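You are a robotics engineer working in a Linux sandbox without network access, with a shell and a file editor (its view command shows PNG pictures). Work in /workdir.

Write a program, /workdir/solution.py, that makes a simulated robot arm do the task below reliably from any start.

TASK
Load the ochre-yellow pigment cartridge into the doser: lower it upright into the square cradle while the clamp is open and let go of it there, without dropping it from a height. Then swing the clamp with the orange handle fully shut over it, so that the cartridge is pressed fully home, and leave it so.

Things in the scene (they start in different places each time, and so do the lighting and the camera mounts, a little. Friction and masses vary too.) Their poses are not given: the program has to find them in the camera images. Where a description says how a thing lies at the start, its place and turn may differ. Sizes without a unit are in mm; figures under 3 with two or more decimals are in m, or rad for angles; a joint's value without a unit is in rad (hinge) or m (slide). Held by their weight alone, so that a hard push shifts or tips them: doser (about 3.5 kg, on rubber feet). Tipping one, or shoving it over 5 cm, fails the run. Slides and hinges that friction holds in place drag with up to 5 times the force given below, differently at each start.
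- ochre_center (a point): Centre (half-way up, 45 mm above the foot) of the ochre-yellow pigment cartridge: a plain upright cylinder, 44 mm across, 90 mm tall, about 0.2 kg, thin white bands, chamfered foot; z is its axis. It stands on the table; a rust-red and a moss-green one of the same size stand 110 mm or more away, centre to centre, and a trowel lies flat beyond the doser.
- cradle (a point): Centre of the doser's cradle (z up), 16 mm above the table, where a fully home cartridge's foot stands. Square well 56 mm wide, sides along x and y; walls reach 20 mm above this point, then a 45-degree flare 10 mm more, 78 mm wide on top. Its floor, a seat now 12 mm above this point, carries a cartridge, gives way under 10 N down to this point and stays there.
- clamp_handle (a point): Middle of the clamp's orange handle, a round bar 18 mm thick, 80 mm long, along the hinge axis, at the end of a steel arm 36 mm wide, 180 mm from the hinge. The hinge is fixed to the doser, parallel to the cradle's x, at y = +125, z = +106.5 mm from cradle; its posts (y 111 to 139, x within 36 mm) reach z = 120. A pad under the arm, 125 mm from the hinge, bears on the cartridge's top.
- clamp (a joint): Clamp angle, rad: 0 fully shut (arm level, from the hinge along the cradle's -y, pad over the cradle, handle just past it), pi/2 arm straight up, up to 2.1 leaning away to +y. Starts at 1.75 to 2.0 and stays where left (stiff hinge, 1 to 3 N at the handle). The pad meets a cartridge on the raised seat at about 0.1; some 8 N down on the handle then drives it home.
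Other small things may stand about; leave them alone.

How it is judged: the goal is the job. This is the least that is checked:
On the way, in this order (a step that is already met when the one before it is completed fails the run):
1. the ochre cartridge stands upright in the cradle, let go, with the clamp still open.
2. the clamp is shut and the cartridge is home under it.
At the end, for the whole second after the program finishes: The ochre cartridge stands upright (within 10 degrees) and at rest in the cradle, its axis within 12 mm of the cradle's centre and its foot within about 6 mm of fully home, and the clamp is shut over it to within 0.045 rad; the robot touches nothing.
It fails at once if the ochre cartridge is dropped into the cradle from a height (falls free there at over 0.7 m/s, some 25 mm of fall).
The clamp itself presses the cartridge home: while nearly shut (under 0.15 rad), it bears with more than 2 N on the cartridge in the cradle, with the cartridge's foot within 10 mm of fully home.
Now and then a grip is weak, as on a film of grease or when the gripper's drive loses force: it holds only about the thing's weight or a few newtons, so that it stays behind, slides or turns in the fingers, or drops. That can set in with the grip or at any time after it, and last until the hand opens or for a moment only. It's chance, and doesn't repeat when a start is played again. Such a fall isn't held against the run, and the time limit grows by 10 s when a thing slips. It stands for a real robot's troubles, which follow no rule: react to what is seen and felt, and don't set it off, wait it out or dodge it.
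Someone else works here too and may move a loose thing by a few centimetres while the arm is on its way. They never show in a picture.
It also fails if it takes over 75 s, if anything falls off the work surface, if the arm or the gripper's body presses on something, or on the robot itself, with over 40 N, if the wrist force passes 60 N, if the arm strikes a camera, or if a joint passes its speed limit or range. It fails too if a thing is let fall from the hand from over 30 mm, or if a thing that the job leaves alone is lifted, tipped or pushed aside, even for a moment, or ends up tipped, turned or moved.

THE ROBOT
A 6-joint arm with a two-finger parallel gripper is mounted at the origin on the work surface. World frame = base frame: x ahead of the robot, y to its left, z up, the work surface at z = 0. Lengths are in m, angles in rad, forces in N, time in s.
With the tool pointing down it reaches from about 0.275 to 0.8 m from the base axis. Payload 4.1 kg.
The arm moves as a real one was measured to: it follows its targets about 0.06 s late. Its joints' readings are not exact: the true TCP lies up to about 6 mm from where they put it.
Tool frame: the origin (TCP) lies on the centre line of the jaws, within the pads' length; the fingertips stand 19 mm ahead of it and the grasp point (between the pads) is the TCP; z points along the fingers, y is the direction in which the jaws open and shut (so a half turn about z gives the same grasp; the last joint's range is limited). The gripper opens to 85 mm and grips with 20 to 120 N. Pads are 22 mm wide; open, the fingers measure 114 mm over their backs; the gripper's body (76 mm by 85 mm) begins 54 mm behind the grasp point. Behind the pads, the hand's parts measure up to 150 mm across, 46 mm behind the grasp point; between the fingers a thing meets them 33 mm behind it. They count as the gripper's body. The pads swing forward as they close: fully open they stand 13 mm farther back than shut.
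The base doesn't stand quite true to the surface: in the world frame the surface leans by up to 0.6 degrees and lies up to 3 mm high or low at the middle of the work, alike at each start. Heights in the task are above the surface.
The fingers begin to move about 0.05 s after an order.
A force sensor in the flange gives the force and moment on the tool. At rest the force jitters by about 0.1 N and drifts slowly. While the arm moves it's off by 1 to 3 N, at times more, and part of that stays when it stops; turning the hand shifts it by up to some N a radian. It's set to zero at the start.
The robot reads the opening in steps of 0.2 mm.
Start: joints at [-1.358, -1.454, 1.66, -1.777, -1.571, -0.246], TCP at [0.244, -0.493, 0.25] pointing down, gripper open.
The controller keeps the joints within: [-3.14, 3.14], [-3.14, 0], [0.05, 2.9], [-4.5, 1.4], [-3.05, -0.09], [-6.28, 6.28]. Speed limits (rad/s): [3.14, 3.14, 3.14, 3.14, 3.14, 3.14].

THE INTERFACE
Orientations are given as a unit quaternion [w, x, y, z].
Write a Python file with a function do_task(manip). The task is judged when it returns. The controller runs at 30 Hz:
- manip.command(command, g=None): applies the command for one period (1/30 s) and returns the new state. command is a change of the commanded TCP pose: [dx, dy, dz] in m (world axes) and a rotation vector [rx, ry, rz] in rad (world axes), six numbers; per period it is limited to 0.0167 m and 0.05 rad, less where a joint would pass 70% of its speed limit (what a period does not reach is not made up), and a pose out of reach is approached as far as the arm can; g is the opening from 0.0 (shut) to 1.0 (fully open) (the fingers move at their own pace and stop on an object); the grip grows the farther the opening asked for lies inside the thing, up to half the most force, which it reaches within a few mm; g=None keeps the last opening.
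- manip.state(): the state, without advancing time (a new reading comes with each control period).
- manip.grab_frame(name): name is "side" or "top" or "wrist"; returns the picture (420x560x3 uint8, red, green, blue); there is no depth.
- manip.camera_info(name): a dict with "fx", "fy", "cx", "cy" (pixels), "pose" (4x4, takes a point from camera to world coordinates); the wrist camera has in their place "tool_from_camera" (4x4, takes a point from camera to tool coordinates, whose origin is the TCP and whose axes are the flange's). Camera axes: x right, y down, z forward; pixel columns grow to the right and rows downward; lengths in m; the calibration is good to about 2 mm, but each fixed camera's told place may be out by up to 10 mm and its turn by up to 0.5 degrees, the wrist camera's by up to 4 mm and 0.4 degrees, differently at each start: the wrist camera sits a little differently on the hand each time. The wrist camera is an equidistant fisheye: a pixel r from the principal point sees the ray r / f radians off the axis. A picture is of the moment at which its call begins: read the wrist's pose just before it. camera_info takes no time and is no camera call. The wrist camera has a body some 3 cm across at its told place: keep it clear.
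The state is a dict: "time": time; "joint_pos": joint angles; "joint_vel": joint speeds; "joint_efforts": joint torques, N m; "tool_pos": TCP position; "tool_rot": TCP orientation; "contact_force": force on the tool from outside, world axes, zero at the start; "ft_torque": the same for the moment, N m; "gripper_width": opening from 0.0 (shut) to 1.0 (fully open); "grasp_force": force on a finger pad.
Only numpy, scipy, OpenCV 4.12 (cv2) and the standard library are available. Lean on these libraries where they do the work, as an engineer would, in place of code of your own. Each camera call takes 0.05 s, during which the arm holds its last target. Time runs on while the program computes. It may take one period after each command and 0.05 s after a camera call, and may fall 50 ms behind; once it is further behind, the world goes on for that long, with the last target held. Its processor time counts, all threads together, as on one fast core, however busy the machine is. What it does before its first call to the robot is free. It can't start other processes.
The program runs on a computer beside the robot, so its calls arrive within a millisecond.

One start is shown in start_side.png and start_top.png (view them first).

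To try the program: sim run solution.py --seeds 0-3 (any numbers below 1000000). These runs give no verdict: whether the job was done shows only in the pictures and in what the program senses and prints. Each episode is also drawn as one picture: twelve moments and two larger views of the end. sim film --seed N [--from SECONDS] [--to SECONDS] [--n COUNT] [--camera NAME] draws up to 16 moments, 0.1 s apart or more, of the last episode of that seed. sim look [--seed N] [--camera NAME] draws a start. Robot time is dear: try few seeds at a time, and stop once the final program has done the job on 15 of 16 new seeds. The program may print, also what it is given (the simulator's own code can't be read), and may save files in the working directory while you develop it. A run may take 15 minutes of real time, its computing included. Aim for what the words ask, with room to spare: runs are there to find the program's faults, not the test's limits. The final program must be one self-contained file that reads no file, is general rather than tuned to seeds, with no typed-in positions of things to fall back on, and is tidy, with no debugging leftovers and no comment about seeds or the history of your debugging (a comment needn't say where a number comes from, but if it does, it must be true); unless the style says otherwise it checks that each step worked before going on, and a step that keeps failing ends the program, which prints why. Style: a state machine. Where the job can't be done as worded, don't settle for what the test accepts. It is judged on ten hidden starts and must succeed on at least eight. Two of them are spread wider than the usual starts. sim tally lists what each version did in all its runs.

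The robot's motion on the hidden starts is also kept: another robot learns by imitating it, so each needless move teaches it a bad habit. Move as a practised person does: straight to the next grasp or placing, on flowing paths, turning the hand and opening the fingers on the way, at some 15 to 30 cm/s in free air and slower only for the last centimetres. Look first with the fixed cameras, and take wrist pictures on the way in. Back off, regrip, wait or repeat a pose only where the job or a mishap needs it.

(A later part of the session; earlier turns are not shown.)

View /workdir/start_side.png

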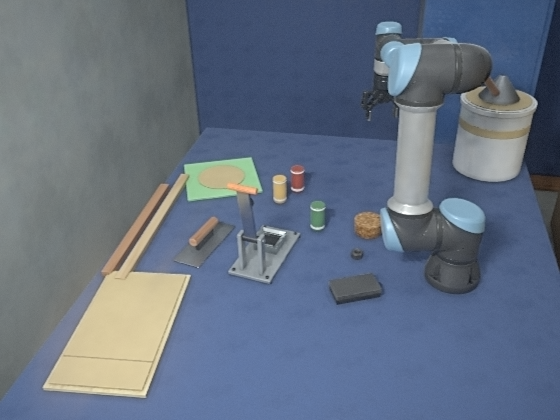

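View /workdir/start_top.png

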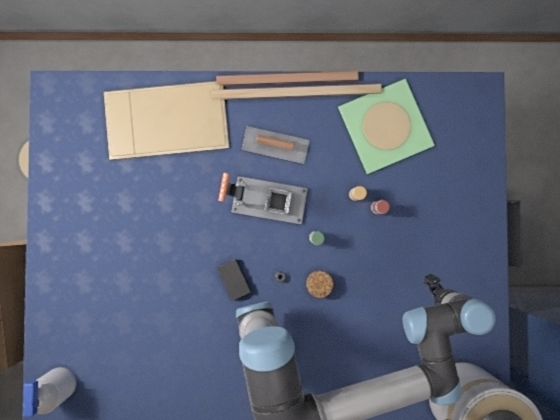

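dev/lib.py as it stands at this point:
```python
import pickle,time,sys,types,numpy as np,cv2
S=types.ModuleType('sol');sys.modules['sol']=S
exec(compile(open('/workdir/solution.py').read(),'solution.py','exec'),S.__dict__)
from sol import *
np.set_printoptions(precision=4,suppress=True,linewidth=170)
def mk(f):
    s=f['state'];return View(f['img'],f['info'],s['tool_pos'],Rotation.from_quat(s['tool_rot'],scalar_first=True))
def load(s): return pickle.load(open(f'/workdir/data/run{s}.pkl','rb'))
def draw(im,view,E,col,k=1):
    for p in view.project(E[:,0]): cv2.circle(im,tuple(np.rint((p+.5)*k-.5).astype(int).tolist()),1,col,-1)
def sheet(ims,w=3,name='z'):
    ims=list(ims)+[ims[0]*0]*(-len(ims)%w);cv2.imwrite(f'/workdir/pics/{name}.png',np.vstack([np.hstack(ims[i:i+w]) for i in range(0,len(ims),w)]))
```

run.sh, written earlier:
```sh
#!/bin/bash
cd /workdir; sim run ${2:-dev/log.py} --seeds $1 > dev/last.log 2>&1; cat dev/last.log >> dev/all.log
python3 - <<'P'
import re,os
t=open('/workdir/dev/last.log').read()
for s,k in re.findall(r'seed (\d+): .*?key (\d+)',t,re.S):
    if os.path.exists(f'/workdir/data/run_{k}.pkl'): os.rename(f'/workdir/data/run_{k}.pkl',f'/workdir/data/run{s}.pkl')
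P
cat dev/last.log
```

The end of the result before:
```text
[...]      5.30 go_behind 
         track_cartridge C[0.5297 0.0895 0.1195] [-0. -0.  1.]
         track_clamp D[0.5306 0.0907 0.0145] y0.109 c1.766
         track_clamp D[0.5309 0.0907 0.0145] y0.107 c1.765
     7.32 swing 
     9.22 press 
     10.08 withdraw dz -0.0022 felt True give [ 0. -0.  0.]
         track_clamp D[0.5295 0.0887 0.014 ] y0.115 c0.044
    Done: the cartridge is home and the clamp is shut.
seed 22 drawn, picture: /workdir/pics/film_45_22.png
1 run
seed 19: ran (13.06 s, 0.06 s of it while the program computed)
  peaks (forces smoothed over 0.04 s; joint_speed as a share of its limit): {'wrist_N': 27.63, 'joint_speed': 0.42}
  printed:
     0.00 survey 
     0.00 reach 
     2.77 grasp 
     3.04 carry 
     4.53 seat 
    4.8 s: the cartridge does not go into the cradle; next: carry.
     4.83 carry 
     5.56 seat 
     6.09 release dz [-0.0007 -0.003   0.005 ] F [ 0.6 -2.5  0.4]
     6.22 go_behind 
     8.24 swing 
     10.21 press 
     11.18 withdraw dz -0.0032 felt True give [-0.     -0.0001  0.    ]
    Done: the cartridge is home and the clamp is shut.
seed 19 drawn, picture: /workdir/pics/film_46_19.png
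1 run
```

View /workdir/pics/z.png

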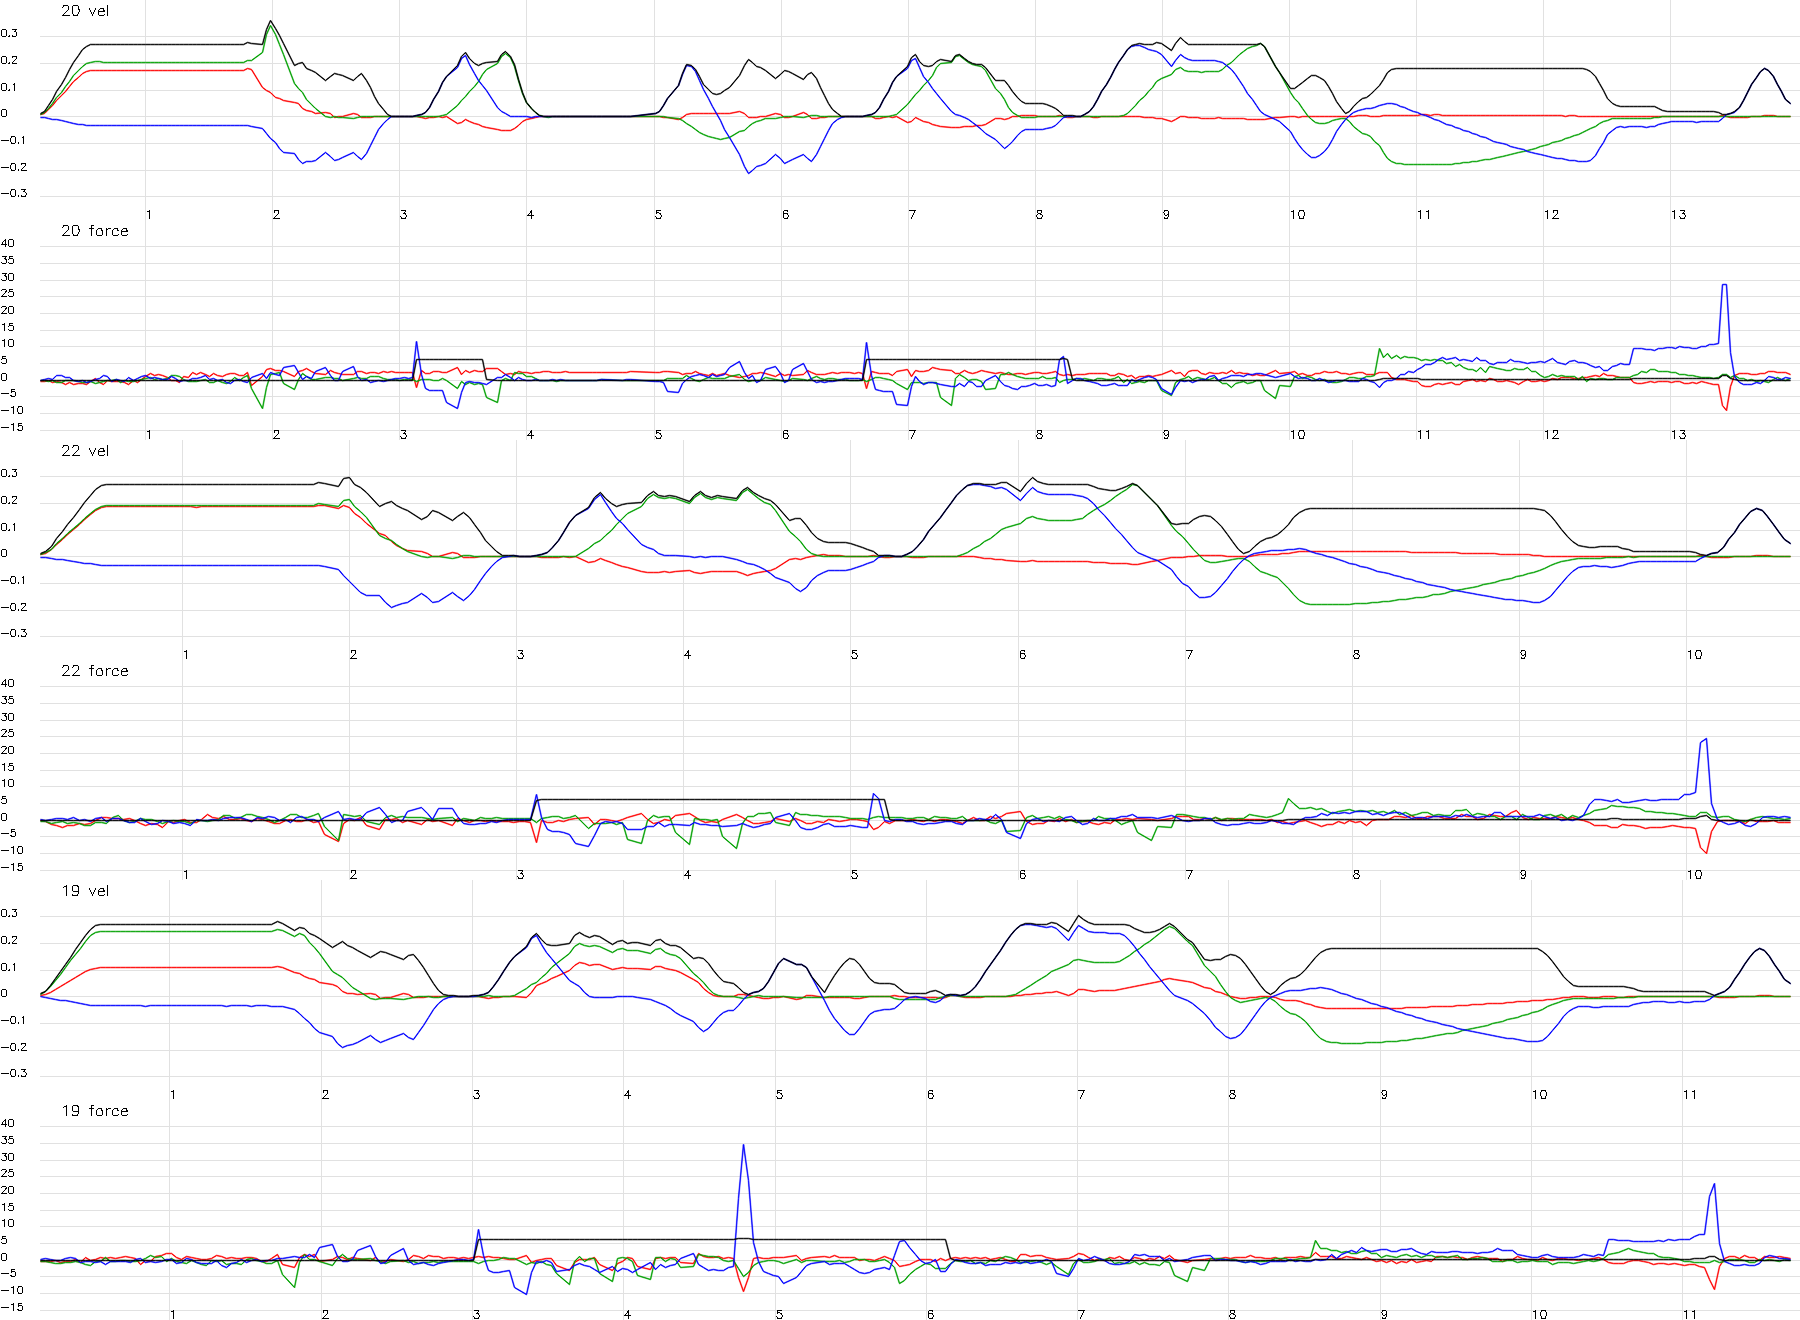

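```bash
cd /workdir; echo "drop 0.4 0.03 45" > dev/fault.txt; dev/run.sh 23-24 dev/fault.py | grep -v -e track_[dc] -e key; cd dev; python3 - <<'E'
from lib import *
d=load(22);s=min(d['states'],key=lambda s:abs(s['time']-7.3));print('back dir',-Rotation.from_quat(s['tool_rot'],scalar_first=True).apply(UP))
ims=[]
for k in (16,17,18,15):
    F=load(k)['frames'];ims+=[F[-6]['img'][...,::-1],F[-4]['img'][...,::-1],F[-1]['img'][...,::-1]]
sheet(ims,3)
E
```

View /workdir/pics/z.png

```bash
cd /workdir; sed -n '/^# -* the job/,$p' solution.py; awk 'length>120{print FILENAME": "FNR": "length}' solution.py; wc -l solution.py
```

```text
seed 23: ran (14.66 s, 0.29 s of it while the program computed)
  peaks (forces smoothed over 0.04 s; joint_speed as a share of its limit): {'wrist_N': 23.79, 'joint_speed': 0.42}; upsets: ['ochre was moved 27 mm at 1.0 s']
  printed:
     0.00 survey 
     0.00 reach 
     2.43 grasp 
     2.70 carry 
         track_held C[-0.0003  0.0012 -0.0187] [ 0.    0.01 -1.  ]
    3.4 s: the cartridge is slipping; next: put_down.
     3.35 put_down 
         track_held C[-0.0004  0.001  -0.0161] [ 0.    0.01 -1.  ]
         track_held C[-0.0006  0.001  -0.0159] [ 0.  0. -1.]
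         track_held C[-0.0005  0.0011 -0.0163] [ 0.  0. -1.]
         track_held C[-0.0005  0.0011 -0.0162] [ 0.  0. -1.]
     4.45 find_again 
         find_cartridge C[ 0.5429 -0.2465  0.0936] [0.01 0.   1.  ]
         find_cartridge C[ 0.5427 -0.2464  0.0938] [0.01 0.01 1.  ]
     4.88 reach 
     5.12 grasp 
     5.39 carry 
         track_held C[-0.0007  0.0012 -0.0189] [ 0.  0. -1.]
         track_held C[-0.0003  0.0013 -0.0195] [ 0.01  0.   -1.  ]
         track_held C[-0.001   0.001  -0.0178] [ 0. -0. -1.]
         track_held C[-0.0013  0.001  -0.0173] [-0.  0. -1.]
         track_held C[-0.0012  0.0011 -0.0174] [-0.    0.01 -1.  ]
     6.94 seat 
     7.44 release dz [-0.0001  0.0001  0.0008] F [-2.  -1.3  9. ]
     7.58 go_behind 
     9.62 swing 
     11.69 press 
     12.72 withdraw dz -0.0042 felt True give [-0.0002 -0.0007  0.0001]
    Done: the cartridge is home and the clamp is shut.
seed 24: ran (15.24 s, 0.31 s of it while the program computed)
  peaks (forces smoothed over 0.04 s; joint_speed as a share of its limit): {'wrist_N': 25.92, 'joint_speed': 0.37}; upsets: ['ochre was moved 35 mm at 1.0 s']
  printed:
     0.00 survey 
     0.00 reach 
     2.30 grasp 
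     2.57 carry 
         track_held C[-0.0003 -0.0026 -0.0192] [ 0.   -0.01 -1.  ]
    3.2 s: the cartridge is slipping; next: put_down.
     3.22 put_down 
         track_held C[-0.0001 -0.0024 -0.0146] [-0. -0. -1.]
         track_held C[ 0.     -0.0024 -0.0148] [ 0. -0. -1.]
         track_held C[-0.0001 -0.0025 -0.0147] [-0. -0. -1.]
     4.40 find_again 
         find_cartridge C[ 0.4707 -0.2769  0.0878] [-0. -0.  1.]
         find_cartridge C[ 0.4706 -0.2771  0.0879] [ 0. -0.  1.]
     4.83 reach 
     5.15 grasp 
     5.42 carry 
         track_held C[-0.0002 -0.0026 -0.0191] [ 0.   -0.01 -1.  ]
         track_held C[ 0.     -0.0026 -0.0193] [ 0.   -0.01 -1.  ]
         track_held C[ 0.     -0.0027 -0.0194] [ 0.   -0.01 -1.  ]
         track_held C[-0.0004 -0.0028 -0.0186] [-0.   -0.01 -1.  ]
         track_held C[-0.0006 -0.0028 -0.018 ] [-0.   -0.01 -1.  ]
         track_held C[ 0.0001 -0.0026 -0.0191] [-0. -0. -1.]
         track_held C[-0.0004 -0.0028 -0.0185] [-0.   -0.01 -1.  ]
         track_held C[ 0.0001 -0.0026 -0.0192] [ 0.   -0.01 -1.  ]
     7.85 seat 
     8.28 release dz [-0.0001  0.0001  0.0023] F [-1.7 -1.1  9.3]
     8.42 go_behind 
     10.47 swing 
     12.47 press 
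     13.30 withdraw dz -0.0010 felt True give [-0.0001  0.0027 -0.0005]
    Done: the cartridge is home and the clamp is shut.
seed 23 drawn, picture: /workdir/pics/film_48_23.png
seed 24 drawn, picture: /workdir/pics/film_48_24.png
2 run
back dir [-0.4385 -0.0497  0.8973]
```

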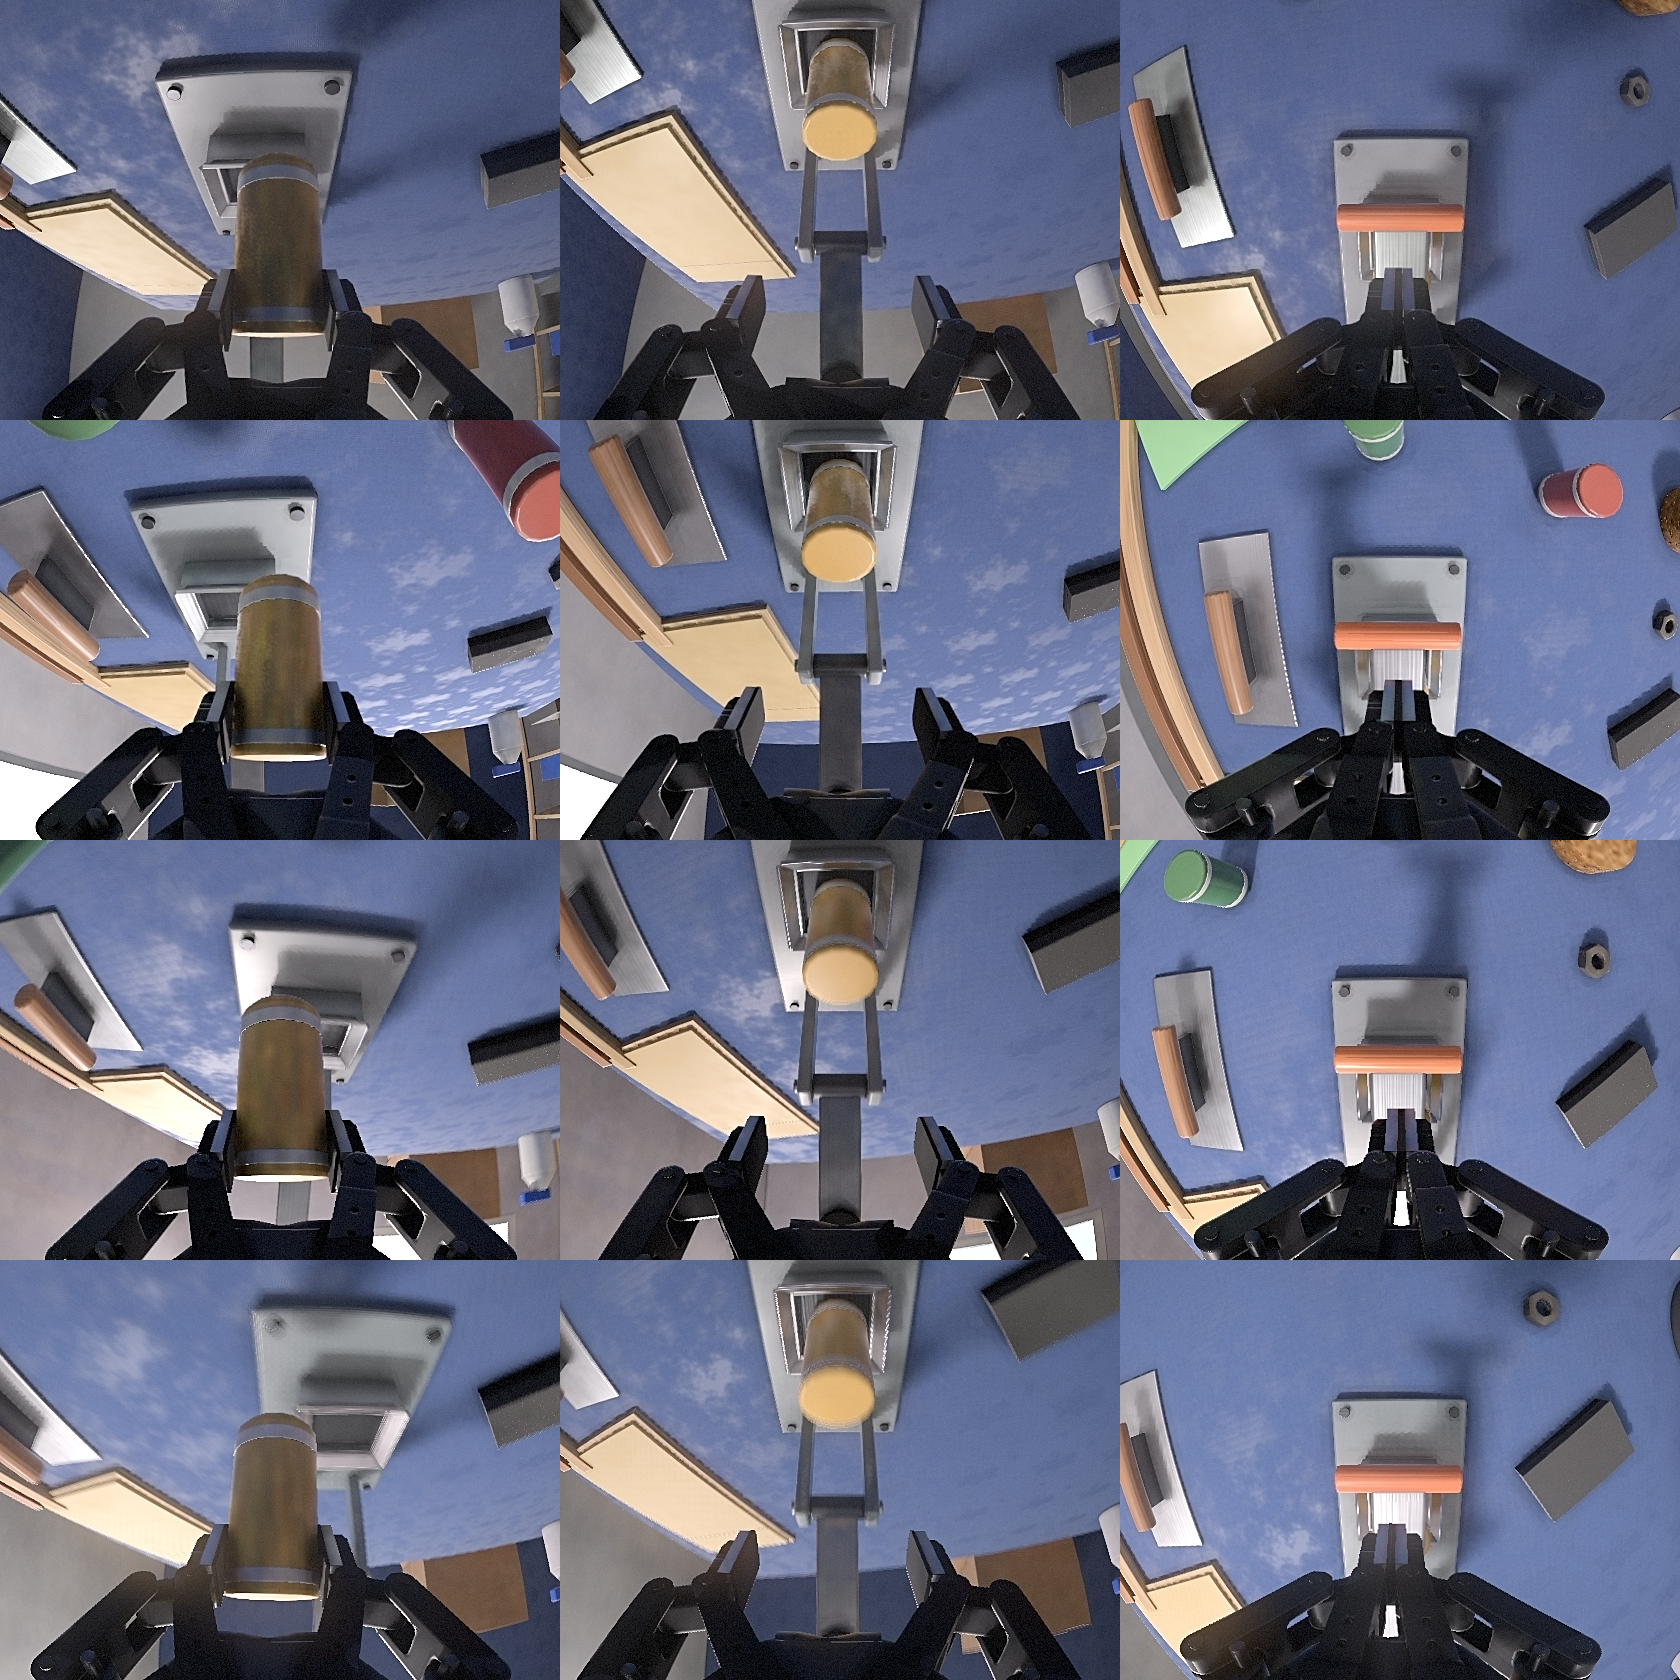

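```text
# --------------------------------------------------------------------------- the job

class Job:
    """The state machine. Each state is a method that returns the next one.

    survey > reach > grasp > carry > seat > release > go_behind > swing > press > withdraw

    A cartridge that slips is put_down and gripped anew. One that is lost is
    sought by find_again, and one that lies where it cannot be stood up is moved
    to a free place by lay_aside.
    """

    def __init__(self, manip):
        self.arm = Arm(manip)
        self.doser = None
        self.cartridge = None       # the ochre one, as last seen
        self.held = None            # the same in the tool frame, while it is in the fingers
        self.others = {}            # the other cartridges' tops, by colour
        self.free_place = None      # where the ochre one first stood
        self.motion = None          # carried on from one state into the next
        self.free_force = None      # the force reading before the present contact
        self.loaded = False         # the cartridge was seen standing in the cradle
        self.shut_felt = False      # the clamp's stop was felt
        self.trouble = "no reason was noted"

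    def run(self):
        state, tries = self.survey, Counter()
        try:
            while state:
                tries[state] += 1
                if tries[state] > MAX_TRIES:
                    raise Failure(f"'{state.__name__}' keeps failing: {self.trouble}")
                if self.arm.time > TIME_LIMIT:
                    raise Failure(f"out of time before '{state.__name__}': {self.trouble}")
                state = state()
            print("Done: the cartridge is home and the clamp is shut.")
        except Failure as failure:
            print(f"Gave up: {failure}.")

    def mishap(self, trouble, state):
        self.trouble = trouble
        print(f"{self.arm.time:.1f} s: {trouble}; next: {state.__name__}.")
        return state

    # ----- planning

    def obstacles(self):
        others = [Cartridge(top, UP).surface() for top in self.others.values()]
        return KDTree(np.concatenate([self.doser.surface(), *others]))

    def legs_over(self, end, rot, lowest, speed):
        """Legs to above end: straight if that is clear, else bowed round what is in the way, else higher."""
        arm, obstacles = self.arm, self.obstacles()
        start, end = level(arm.pos), level(end)
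        sideways = np.cross(UP, end - start) / max(norm(end - start), 0.1)
        u = np.linspace(0, 1, 15)[:, None]
        rots = turning(arm.rot, rot, u[:, 0])
        for height in lowest + np.arange(0, 0.45, 0.015):
            for bow in (0, 0.03, -0.03, 0.06, -0.06, 0.09, -0.09):
                track = start + u * (end - start) + (1 - abs(2 * u - 1)) * bow * sideways + height * UP
                in_reach = bow == 0 or REACH[0] + 0.05 < norm(level(track[7])) < REACH[1] - 0.05
                if in_reach and clearance(obstacles, track, rots, self.held) > 0.024:
                    rise = [(track[0], speed, 0.06)] if arm.pos[2] < height - 0.005 else []
                    return rise + ([(track[7], speed, 0.05)] if bow else []) + [(track[-1], speed, 0.07)]
        raise Failure("no clear path was found")

    def hand_down(self):
        return hand_pose(-UP, self.doser.front)

    @staticmethod
    def righting_grasp(cartridge):
        """A grasp on a fallen cartridge's top end that leans as far before it is stood up as after."""
        flat, half = unit(level(cartridge.axis)), cartridge.lean / 2
        rot = hand_pose(-np.cos(half) * UP - np.sin(half) * flat, np.sin(half) * UP - np.cos(half) * flat)
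        return rot, max(0.005, LOWEST_GRASP - cartridge.top[2]) * UP - GRASP_DEPTH * cartridge.axis

    @staticmethod
    def lifting_grasp(cartridge, depth):
        """A grasp straight down on a fallen cartridge, depth from its top."""
        rot = hand_pose(-UP, -unit(level(cartridge.axis)))
        return rot, max(0.005, LOWEST_GRASP - cartridge.top[2]) * UP - depth * cartridge.axis

    @staticmethod
    def room_for(obstacles, cartridge, grasp):
        """The gap that a grasp leaves on its way in, negative if it collides or is out of reach."""
        rot, offset = grasp
        pos, back = cartridge.top + offset, -rot.apply(UP)
        wrist = norm(level(pos + WRIST_BEHIND * back)), norm(level(pos + (WRIST_BEHIND + 0.12) * back))
        gap = clearance(obstacles, pos + np.outer([0, 0.03, 0.06], back), rot)
        leans_to_base = back @ unit(level(pos)) < -0.4    # the forearm would hang low over the table
        return -1.0 if leans_to_base else min(gap, min(wrist) - REACH[0] + 0.01, REACH[1] + 0.01 - max(wrist))

    def choose_grasp(self):
        """The hand's orientation and its offset from the cartridge's top: the first of the options with room."""
        cartridge, obstacles = self.cartridge, self.obstacles()
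        if cartridge.lean < FALLEN:
            tilt = turn_onto(UP, cartridge.axis) if cartridge.lean > 0.1 else Rotation.identity()
            options = [(tilt * Rotation.from_rotvec(yaw * UP) * self.hand_down(), -GRASP_DEPTH * cartridge.axis)
                       for yaw in sorted(np.arange(-6, 7) * np.pi / 12, key=abs)]
        else:
            options = [self.righting_grasp(cartridge)]
            options += [self.lifting_grasp(cartridge, depth) for depth in (0.045, 0.03, 0.06, 0.018, 0.072)]
        rooms = []
        for option in options:
            rooms.append(self.room_for(obstacles, cartridge, option))
            if rooms[-1] > 0.006:
                break
        if max(rooms) < -0.003:
            raise Failure("there is no room for the fingers round the cartridge")
        return options[np.argmax(rooms)]

    def seated_pos(self, rot):
        """Where the TCP is when the held cartridge stands on the seat."""
        return self.doser.world([0, 0, SEAT_Z]) - rot.apply(self.held.foot)

    def table_pos(self):
        """Where the TCP is when the held cartridge rests on the table, straight below."""
        return level(self.arm.pos) - self.arm.rot.apply(self.held.surface())[:, 2].min() * UP

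    def room_below(self):
        """Whether the held cartridge could be stood on the table from here."""
        return self.cartridge.lean < 0.3 and clearance(self.obstacles(), self.table_pos(), self.arm.rot, self.held) > 0.03

    # ----- looking

    def see_surroundings(self, view, cartridge):
        """Refine the doser's and the other cartridges' places from a wrist view."""
        view = view.without_hand(cartridge)
        if norm(level(view.eye - self.doser.cradle)) < 0.28:
            self.doser = track_doser(view, self.doser) or self.doser
        for colour, top in self.others.items():
            lid = find_lid(view, colour, top, 0.025)
            self.others[colour] = top if lid is None else lid

    def see_at_rest(self):
        """The cartridge in the wrist camera, once it has stopped moving, or None."""
        before = None
        for _ in range(12):
            view = self.arm.look("wrist")
            seen = find_cartridge(view, self.doser, (before or self.cartridge).centre, 0.22)
            if seen is None and before is None:
                return None
            if seen and before and norm(seen.top - before.top) < 0.003:
                self.see_surroundings(view, seen)
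                self.arm.take_bearings()
                return seen
            before = seen
            self.arm.hold(0.1)
        return None

    # ----- states: loading the cartridge

    def survey(self):
        view = self.arm.look("top")
        self.doser = find_doser(view)
        if self.doser is None:
            return self.mishap("the top camera does not show the doser", self.survey)
        tops = {colour: find_lid(view, colour, WORK_CENTRE + HEIGHT * UP, WORK_HALF) for colour in ("ochre", "red", "green")}
        top = tops.pop("ochre")
        if top is None:
            return self.mishap("the top camera does not show the ochre cartridge", self.survey)
        self.cartridge, self.free_place = Cartridge(top, UP), level(top)
        self.others = {colour: top for colour, top in tops.items() if top is not None}
        return self.reach

    def reach(self):
        """Bring the fingers round the cartridge, following it with the wrist camera."""
        arm = self.arm
        rot, offset = self.choose_grasp()
        back, end = -rot.apply(UP), self.cartridge.top + offset
        legs = [(end, NEAR if self.cartridge.lean < FALLEN else 0.06, 0)]
        if norm(np.cross(arm.pos - end, back)) > 0.02 or (rot * arm.rot.inv()).magnitude() > 0.3:
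            above = end + 0.12 * back
            legs = self.legs_over(above, rot, above[2], FAST) + legs
            if legs[-2][0][2] > above[2] + 0.01:
                legs.insert(-1, (above, FAST, 0.03))
        arm.wanted_opening = APPROACH_OPENING
        motion = Motion(arm, legs, rot, (0.0 if arm.pos[2] > 0.13 else 0.05, 0.11), looks=(0.18, 0.12, 0.07, 0.04))
        in_sight, self.free_force = True, arm.force
        while not motion.done:
            view = motion.advance()
            if view:
                seen = track_cartridge(view, self.cartridge)
                if seen and seen.axis @ self.cartridge.axis < 0.95:
                    self.cartridge = seen
                    motion.stop()
                    return self.mishap("the cartridge lies otherwise than it seemed", self.reach)
                if seen:
                    self.cartridge = seen
                    motion.aim(seen.top + offset)
                elif not in_sight and motion.remaining < 0.07:
                    motion.stop()
                    return self.mishap("the cartridge is not where it was seen", self.find_again)
                in_sight = seen is not None
                self.see_surroundings(view, self.cartridge)
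            motion.paused = motion.remaining < 0.07 and motion.off_course > 0.008
            if (arm.force - self.free_force) @ back > 12 and motion.remaining < 0.1:
                arm.ease_off()
                if motion.remaining < 0.012:
                    break
                Motion(arm, [(arm.pos + 0.04 * back, NEAR, 0)]).run()
                return self.mishap("the fingers met something on the way in", self.find_again)
        return self.grasp

    def grasp(self):
        arm = self.arm
        arm.wanted_opening = GRIP_OPENING
        firm = arm.hold(0.7, until=lambda: arm.grip_force > FIRM_GRIP or arm.empty)
        if arm.empty or not firm or arm.opening > 2 * RADIUS + 0.006:
            return self.mishap("the fingers have no firm hold of the cartridge", self.find_again)
        arm.take_bearings()
        self.held = self.cartridge.to_tool(arm.tool_pos, arm.tool_rot)
        if self.held.axis @ -UP < 0.55:
            return self.mishap("there is no room to stand the cartridge up where it lies", self.lay_aside)
        return self.carry

    def carry(self):
        """Bring the cartridge, upright, to the cradle's mouth, watching the grip."""
        arm, gripped, start = self.arm, self.held, self.cartridge
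        rot = turn_onto(self.hand_down().apply(self.held.axis), UP) * self.hand_down()
        seated = self.seated_pos(rot)
        mouth = seated + (RIM_Z - SEAT_Z) * UP
        legs = self.legs_over(seated, rot, mouth[2] + 0.03, CARRY)
        legs += [(mouth, NEAR, 0), (seated + 0.005 * UP, 0.05, 0), (seated - OVERTRAVEL * UP, TOUCH, 0)]
        motion = self.motion = Motion(arm, legs, rot, (0.09 if self.cartridge.lean > FALLEN else 0.03, 0.1))
        motion.looks = list(np.linspace(0.058, motion.length - 0.012, max(2, round(motion.length / 0.065))))
        to_mouth = RIM_Z - SEAT_Z + OVERTRAVEL
        while motion.remaining > to_mouth + 0.004:
            view = motion.advance()
            if view:
                self.held = track_held(view, self.held) or self.held
                self.cartridge = self.held.from_tool(view.tool_pos, view.tool_rot)
                self.see_surroundings(view, self.cartridge)
                motion.aim(self.seated_pos(rot) - OVERTRAVEL * UP)
            motion.paused = motion.remaining < to_mouth + 0.02 and motion.off_course > 0.004
            if arm.empty:
                motion.stop()
                return self.mishap("the cartridge dropped out of the fingers", self.find_again)
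            slid = norm((self.held.foot - gripped.foot)[[0, 2]])    # across the jaws it only centres
            if slid > 0.008 or arm.grip_force < FIRM_GRIP / 2:
                if norm(level(self.cartridge.centre - start.centre)) < 0.012 or self.room_below():
                    motion.stop()
                    return self.mishap("the cartridge is slipping", self.put_down)
        return self.seat

    def seat(self):
        """Lower the cartridge until the seat carries it, giving way sideways if it meets the flare."""
        arm, motion = self.arm, self.motion
        self.free_force, deadline = arm.force, arm.time + 3.0
        seat_height = motion.points[-1, 2] + motion.wanted_shift[2] + OVERTRAVEL
        while not motion.done and not arm.empty:
            motion.advance()
            push = arm.force - self.free_force
            motion.paused = push[2] > TOUCH_FORCE + 1
            if push[2] > TOUCH_FORCE and arm.tool_pos[2] < seat_height + 0.006:
                break
            if motion.paused or norm(level(push)) > 6:
                motion.pace = 0.0
                motion.wanted_shift = motion.shift + limited(0.0006 * level(push), 0.004)
            if arm.time > deadline or norm(push) > PRESS_LIMIT:
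                arm.ease_off()
                return self.mishap("the cartridge does not go into the cradle", self.carry)
        arm.ease_off()
        return self.release

    def release(self):
        arm = self.arm
        arm.wanted_opening = APPROACH_OPENING
        if not arm.hold(1.0, until=lambda: arm.opening > 2 * RADIUS + 0.006):
            return self.mishap("the fingers do not open", self.release)
        self.held, self.cartridge = None, Cartridge(self.doser.world([0, 0, SEAT_Z + HEIGHT]), UP)
        return self.go_behind

    # ----- states: shutting the clamp

    def behind_handle(self):
        """The doser to push by, and the point behind its handle where the push starts.

        The camera's idea of its height and the table's nominal one are about
        equally sure, so their mean is taken.
        """
        x, y, z = self.doser.cradle
        doser = replace(self.doser, cradle=np.array([x, y, (z + CRADLE_ABOVE_TABLE) / 2]))
        return doser, doser.world(pushing_point(doser.clamp + 0.07))

    def pushing_hand(self, point):
        """The hand's orientation at the open handle: far out, it leans sideways to keep the wrist in reach."""
        beyond = max(norm(level(point)) - (REACH[1] - 0.06), 0)
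        gain = WRIST_BEHIND * heading(self.doser.yaw) @ unit(level(point))
        return Rotation.from_rotvec(np.clip(beyond / gain, -0.5, 0.5) * self.doser.front) * self.hand_down()

    def go_behind(self):
        """Rise, check the cartridge, and bring the shut fingers over the handle and down behind it."""
        arm, front = self.arm, self.doser.front
        end, handle = self.behind_handle()[1], self.doser.world(handle_at(self.doser.clamp))
        over = (handle[2] + 0.06) * UP
        legs = [(level(arm.pos) + max(arm.pos[2], self.cartridge.top[2] + 0.07) * UP, FAST, 0.05),
                (level(handle + 0.06 * front) + over, FAST, 0.05), (level(end - 0.008 * front) + over, FAST, 0.03),
                (end, NEAR, 0)]
        motion = Motion(arm, legs, self.pushing_hand(end), (0.05, 0.12), looks=(0.06, 0.085))
        if not self.loaded:
            motion.looks.append(motion.length - 0.11)
        while not motion.done:
            view = motion.advance()
            if view and self.loaded:
                self.doser = track_clamp(view, self.doser) or self.doser
                motion.aim(self.behind_handle()[1])
            elif view:
                self.see_surroundings(view, self.cartridge)
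                motion.aim(self.behind_handle()[1])
                seen = track_cartridge(view, self.cartridge)
                self.loaded = seen is not None and self.doser.holds(seen)
                if not self.loaded:
                    motion.stop()
                    return self.mishap("the cartridge does not stand in the cradle", self.find_again)
            if self.loaded and arm.pos[2] > self.cartridge.top[2] + 0.04:
                arm.wanted_opening = 0.0
        return self.swing

    def swing(self):
        """Push the handle round until the clamp's pad is about to meet the cartridge."""
        arm = self.arm
        doser, start = self.behind_handle()
        shut = doser.world(pushing_point(0))
        legs = [(start, NEAR, 0.003), (doser.world(pushing_point(doser.clamp)), 0.07, 0.003)]
        legs += [(doser.world(pushing_point(a)), SWING, 0.004) for a in np.arange(doser.clamp - 0.04, 0.12, -0.04)]
        legs += [(shut + 0.007 * UP, 0.04, 0), (shut - 0.012 * UP, 0.02, 0)]
        motion = self.motion = Motion(arm, legs, self.hand_down(), (0.05, 0.06))
        self.free_force, give = arm.force, 0.0
        while motion.remaining > 0.036:
            motion.advance()
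            push = arm.force - self.free_force
            if norm(push) > PRESS_LIMIT:
                return self.withdraw
            # Give way along the clamp's arm, so as not to drag at the hinge.
            outward = unit(arm.pos - doser.world(HINGE + [0, PAD_HALF_WIDTH, TIP_AHEAD]))
            radial = push @ outward
            give = np.clip(give + 0.0008 * PERIOD * (radial - np.clip(radial, -1, 3)), -0.008, 0.003)
            motion.wanted_shift = give * outward
        return self.press

    def press(self):
        """Drive the cartridge home: the force is steady while the seat gives, and leaps at the clamp's stop."""
        arm, motion = self.arm, self.motion
        shut_height = self.behind_handle()[0].world(pushing_point(0))[2]
        stop_force = (arm.force - self.free_force)[2] + 12
        while not motion.done:
            motion.advance()
            push, height = arm.force - self.free_force, arm.tool_pos[2] - shut_height
            if height > 0.007:
                stop_force = max(stop_force, push[2] + 6)
            if push[2] > stop_force or norm(push) > PRESS_LIMIT:
                self.shut_felt = height <= 0.007
                break
        return self.withdraw

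    def withdraw(self):
        """Lift the fingers off the handle and see that the clamp stays shut."""
        arm = self.arm
        arm.ease_off()
        Motion(arm, [(arm.pos + 0.05 * UP, FAST, 0)]).run()
        view = arm.look("wrist")
        self.doser = track_doser(view.without_hand(), self.doser) or self.doser
        seen = track_clamp(view, replace(self.doser, clamp=0.0))
        if self.shut_felt and (seen is None or seen.clamp < 0.12):
            return None
        if seen is None or seen.clamp > 0.25:
            raise Failure("the clamp did not follow the fingers to its stop")
        self.doser, self.shut_felt = replace(seen, clamp=max(seen.clamp, 0.1)), False
        return self.mishap("the clamp is not fully shut", self.swing)

    # ----- states: mishaps

    def put_down(self):
        """Set the cartridge on the table below, so as to grip it anew."""
        arm = self.arm
        self.held = track_held(arm.look("wrist"), self.held) or self.held
        down = self.table_pos()
        if arm.pos[2] > down[2] + 0.004:
            legs = [(down + min(0.012, arm.pos[2] - down[2]) * UP, NEAR, 0), (down - OVERTRAVEL * UP, TOUCH, 0)]
            motion = Motion(arm, legs, looks=np.arange(0.03, arm.pos[2] - down[2], 0.025))
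            self.free_force = arm.force
            while not motion.done and not arm.empty and (arm.force - self.free_force)[2] < 2 * TOUCH_FORCE:
                view = motion.advance()
                if view:
                    self.held = track_held(view, self.held) or self.held
                    motion.aim(self.table_pos() - OVERTRAVEL * UP)
            arm.ease_off()
        self.cartridge = self.held.from_tool(arm.tool_pos, arm.tool_rot)
        return self.find_again

    def lay_aside(self):
        """Move a fallen cartridge to near where it first stood, turned so that there is room to right it."""
        arm, obstacles = self.arm, self.obstacles()

        def merit(laid):
            grasps = self.righting_grasp(laid), self.lifting_grasp(laid, HEIGHT / 2)
            room = min(0.025, *(self.room_for(obstacles, laid, grasp) for grasp in grasps))
            return room - 0.004 * laid.axis @ self.doser.front - 0.05 * norm(laid.centre - self.free_place)

        ways = [heading(a) for a in np.arange(12) * np.pi / 6]
        places = [self.free_place] + [self.free_place + 0.05 * way for way in ways[::2]]
        laid = max((Cartridge(place + RADIUS * UP + HEIGHT / 2 * way, way) for place in places for way in ways), key=merit)
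        rot = self.lifting_grasp(laid, HEIGHT / 2)[0]
        end = laid.centre - rot.apply(self.held.centre) + 0.025 * UP
        motion = Motion(arm, self.legs_over(end, rot, arm.pos[2] + 0.05, CARRY) + [(end, NEAR, 0)], rot, (0.04, 0.02))
        while not motion.done:
            motion.advance()
            if arm.empty:
                motion.stop()
                return self.mishap("the cartridge dropped out of the fingers", self.find_again)
        return self.put_down

    def find_again(self):
        """Open the hand and find the cartridge: from here, else from higher up with the fixed cameras' help."""
        arm = self.arm
        self.held, arm.wanted_opening = None, APPROACH_OPENING
        arm.hold(0.6, until=lambda: arm.opening > APPROACH_OPENING - 0.01)
        seen = self.see_at_rest()
        for height in (0.22, 0.36):
            if seen:
                break
            for camera in ("top", "side"):
                seen = seen or find_cartridge(arm.look(camera), self.doser, WORK_CENTRE, WORK_HALF)
            self.cartridge = seen or self.cartridge
            vantage = level(self.cartridge.top) - 0.03 * self.doser.front
            vantage = unit(vantage) * np.clip(norm(vantage), REACH[0] + 0.05, REACH[1] - 0.08)
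            Motion(arm, self.legs_over(vantage, self.hand_down(), height, FAST), self.hand_down(), (0.06, 0)).run()
            arm.hold(0.1)
            seen = self.see_at_rest()
        if seen is None:
            raise Failure(f"{self.trouble}, and it cannot be found")
        if not REACH[0] < norm(level(seen.top)) < REACH[1]:
            raise Failure(f"{self.trouble}, and it is out of reach")
        self.cartridge, self.loaded = seen, self.doser.holds(seen)
        return self.go_behind if self.loaded else self.reach


def do_task(manip):
    Job(manip).run()
solution.py: 109: 125
solution.py: 399: 123
solution.py: 497: 122
solution.py: 817: 122
solution.py: 853: 125
solution.py: 1098: 123
1135 solution.py
```

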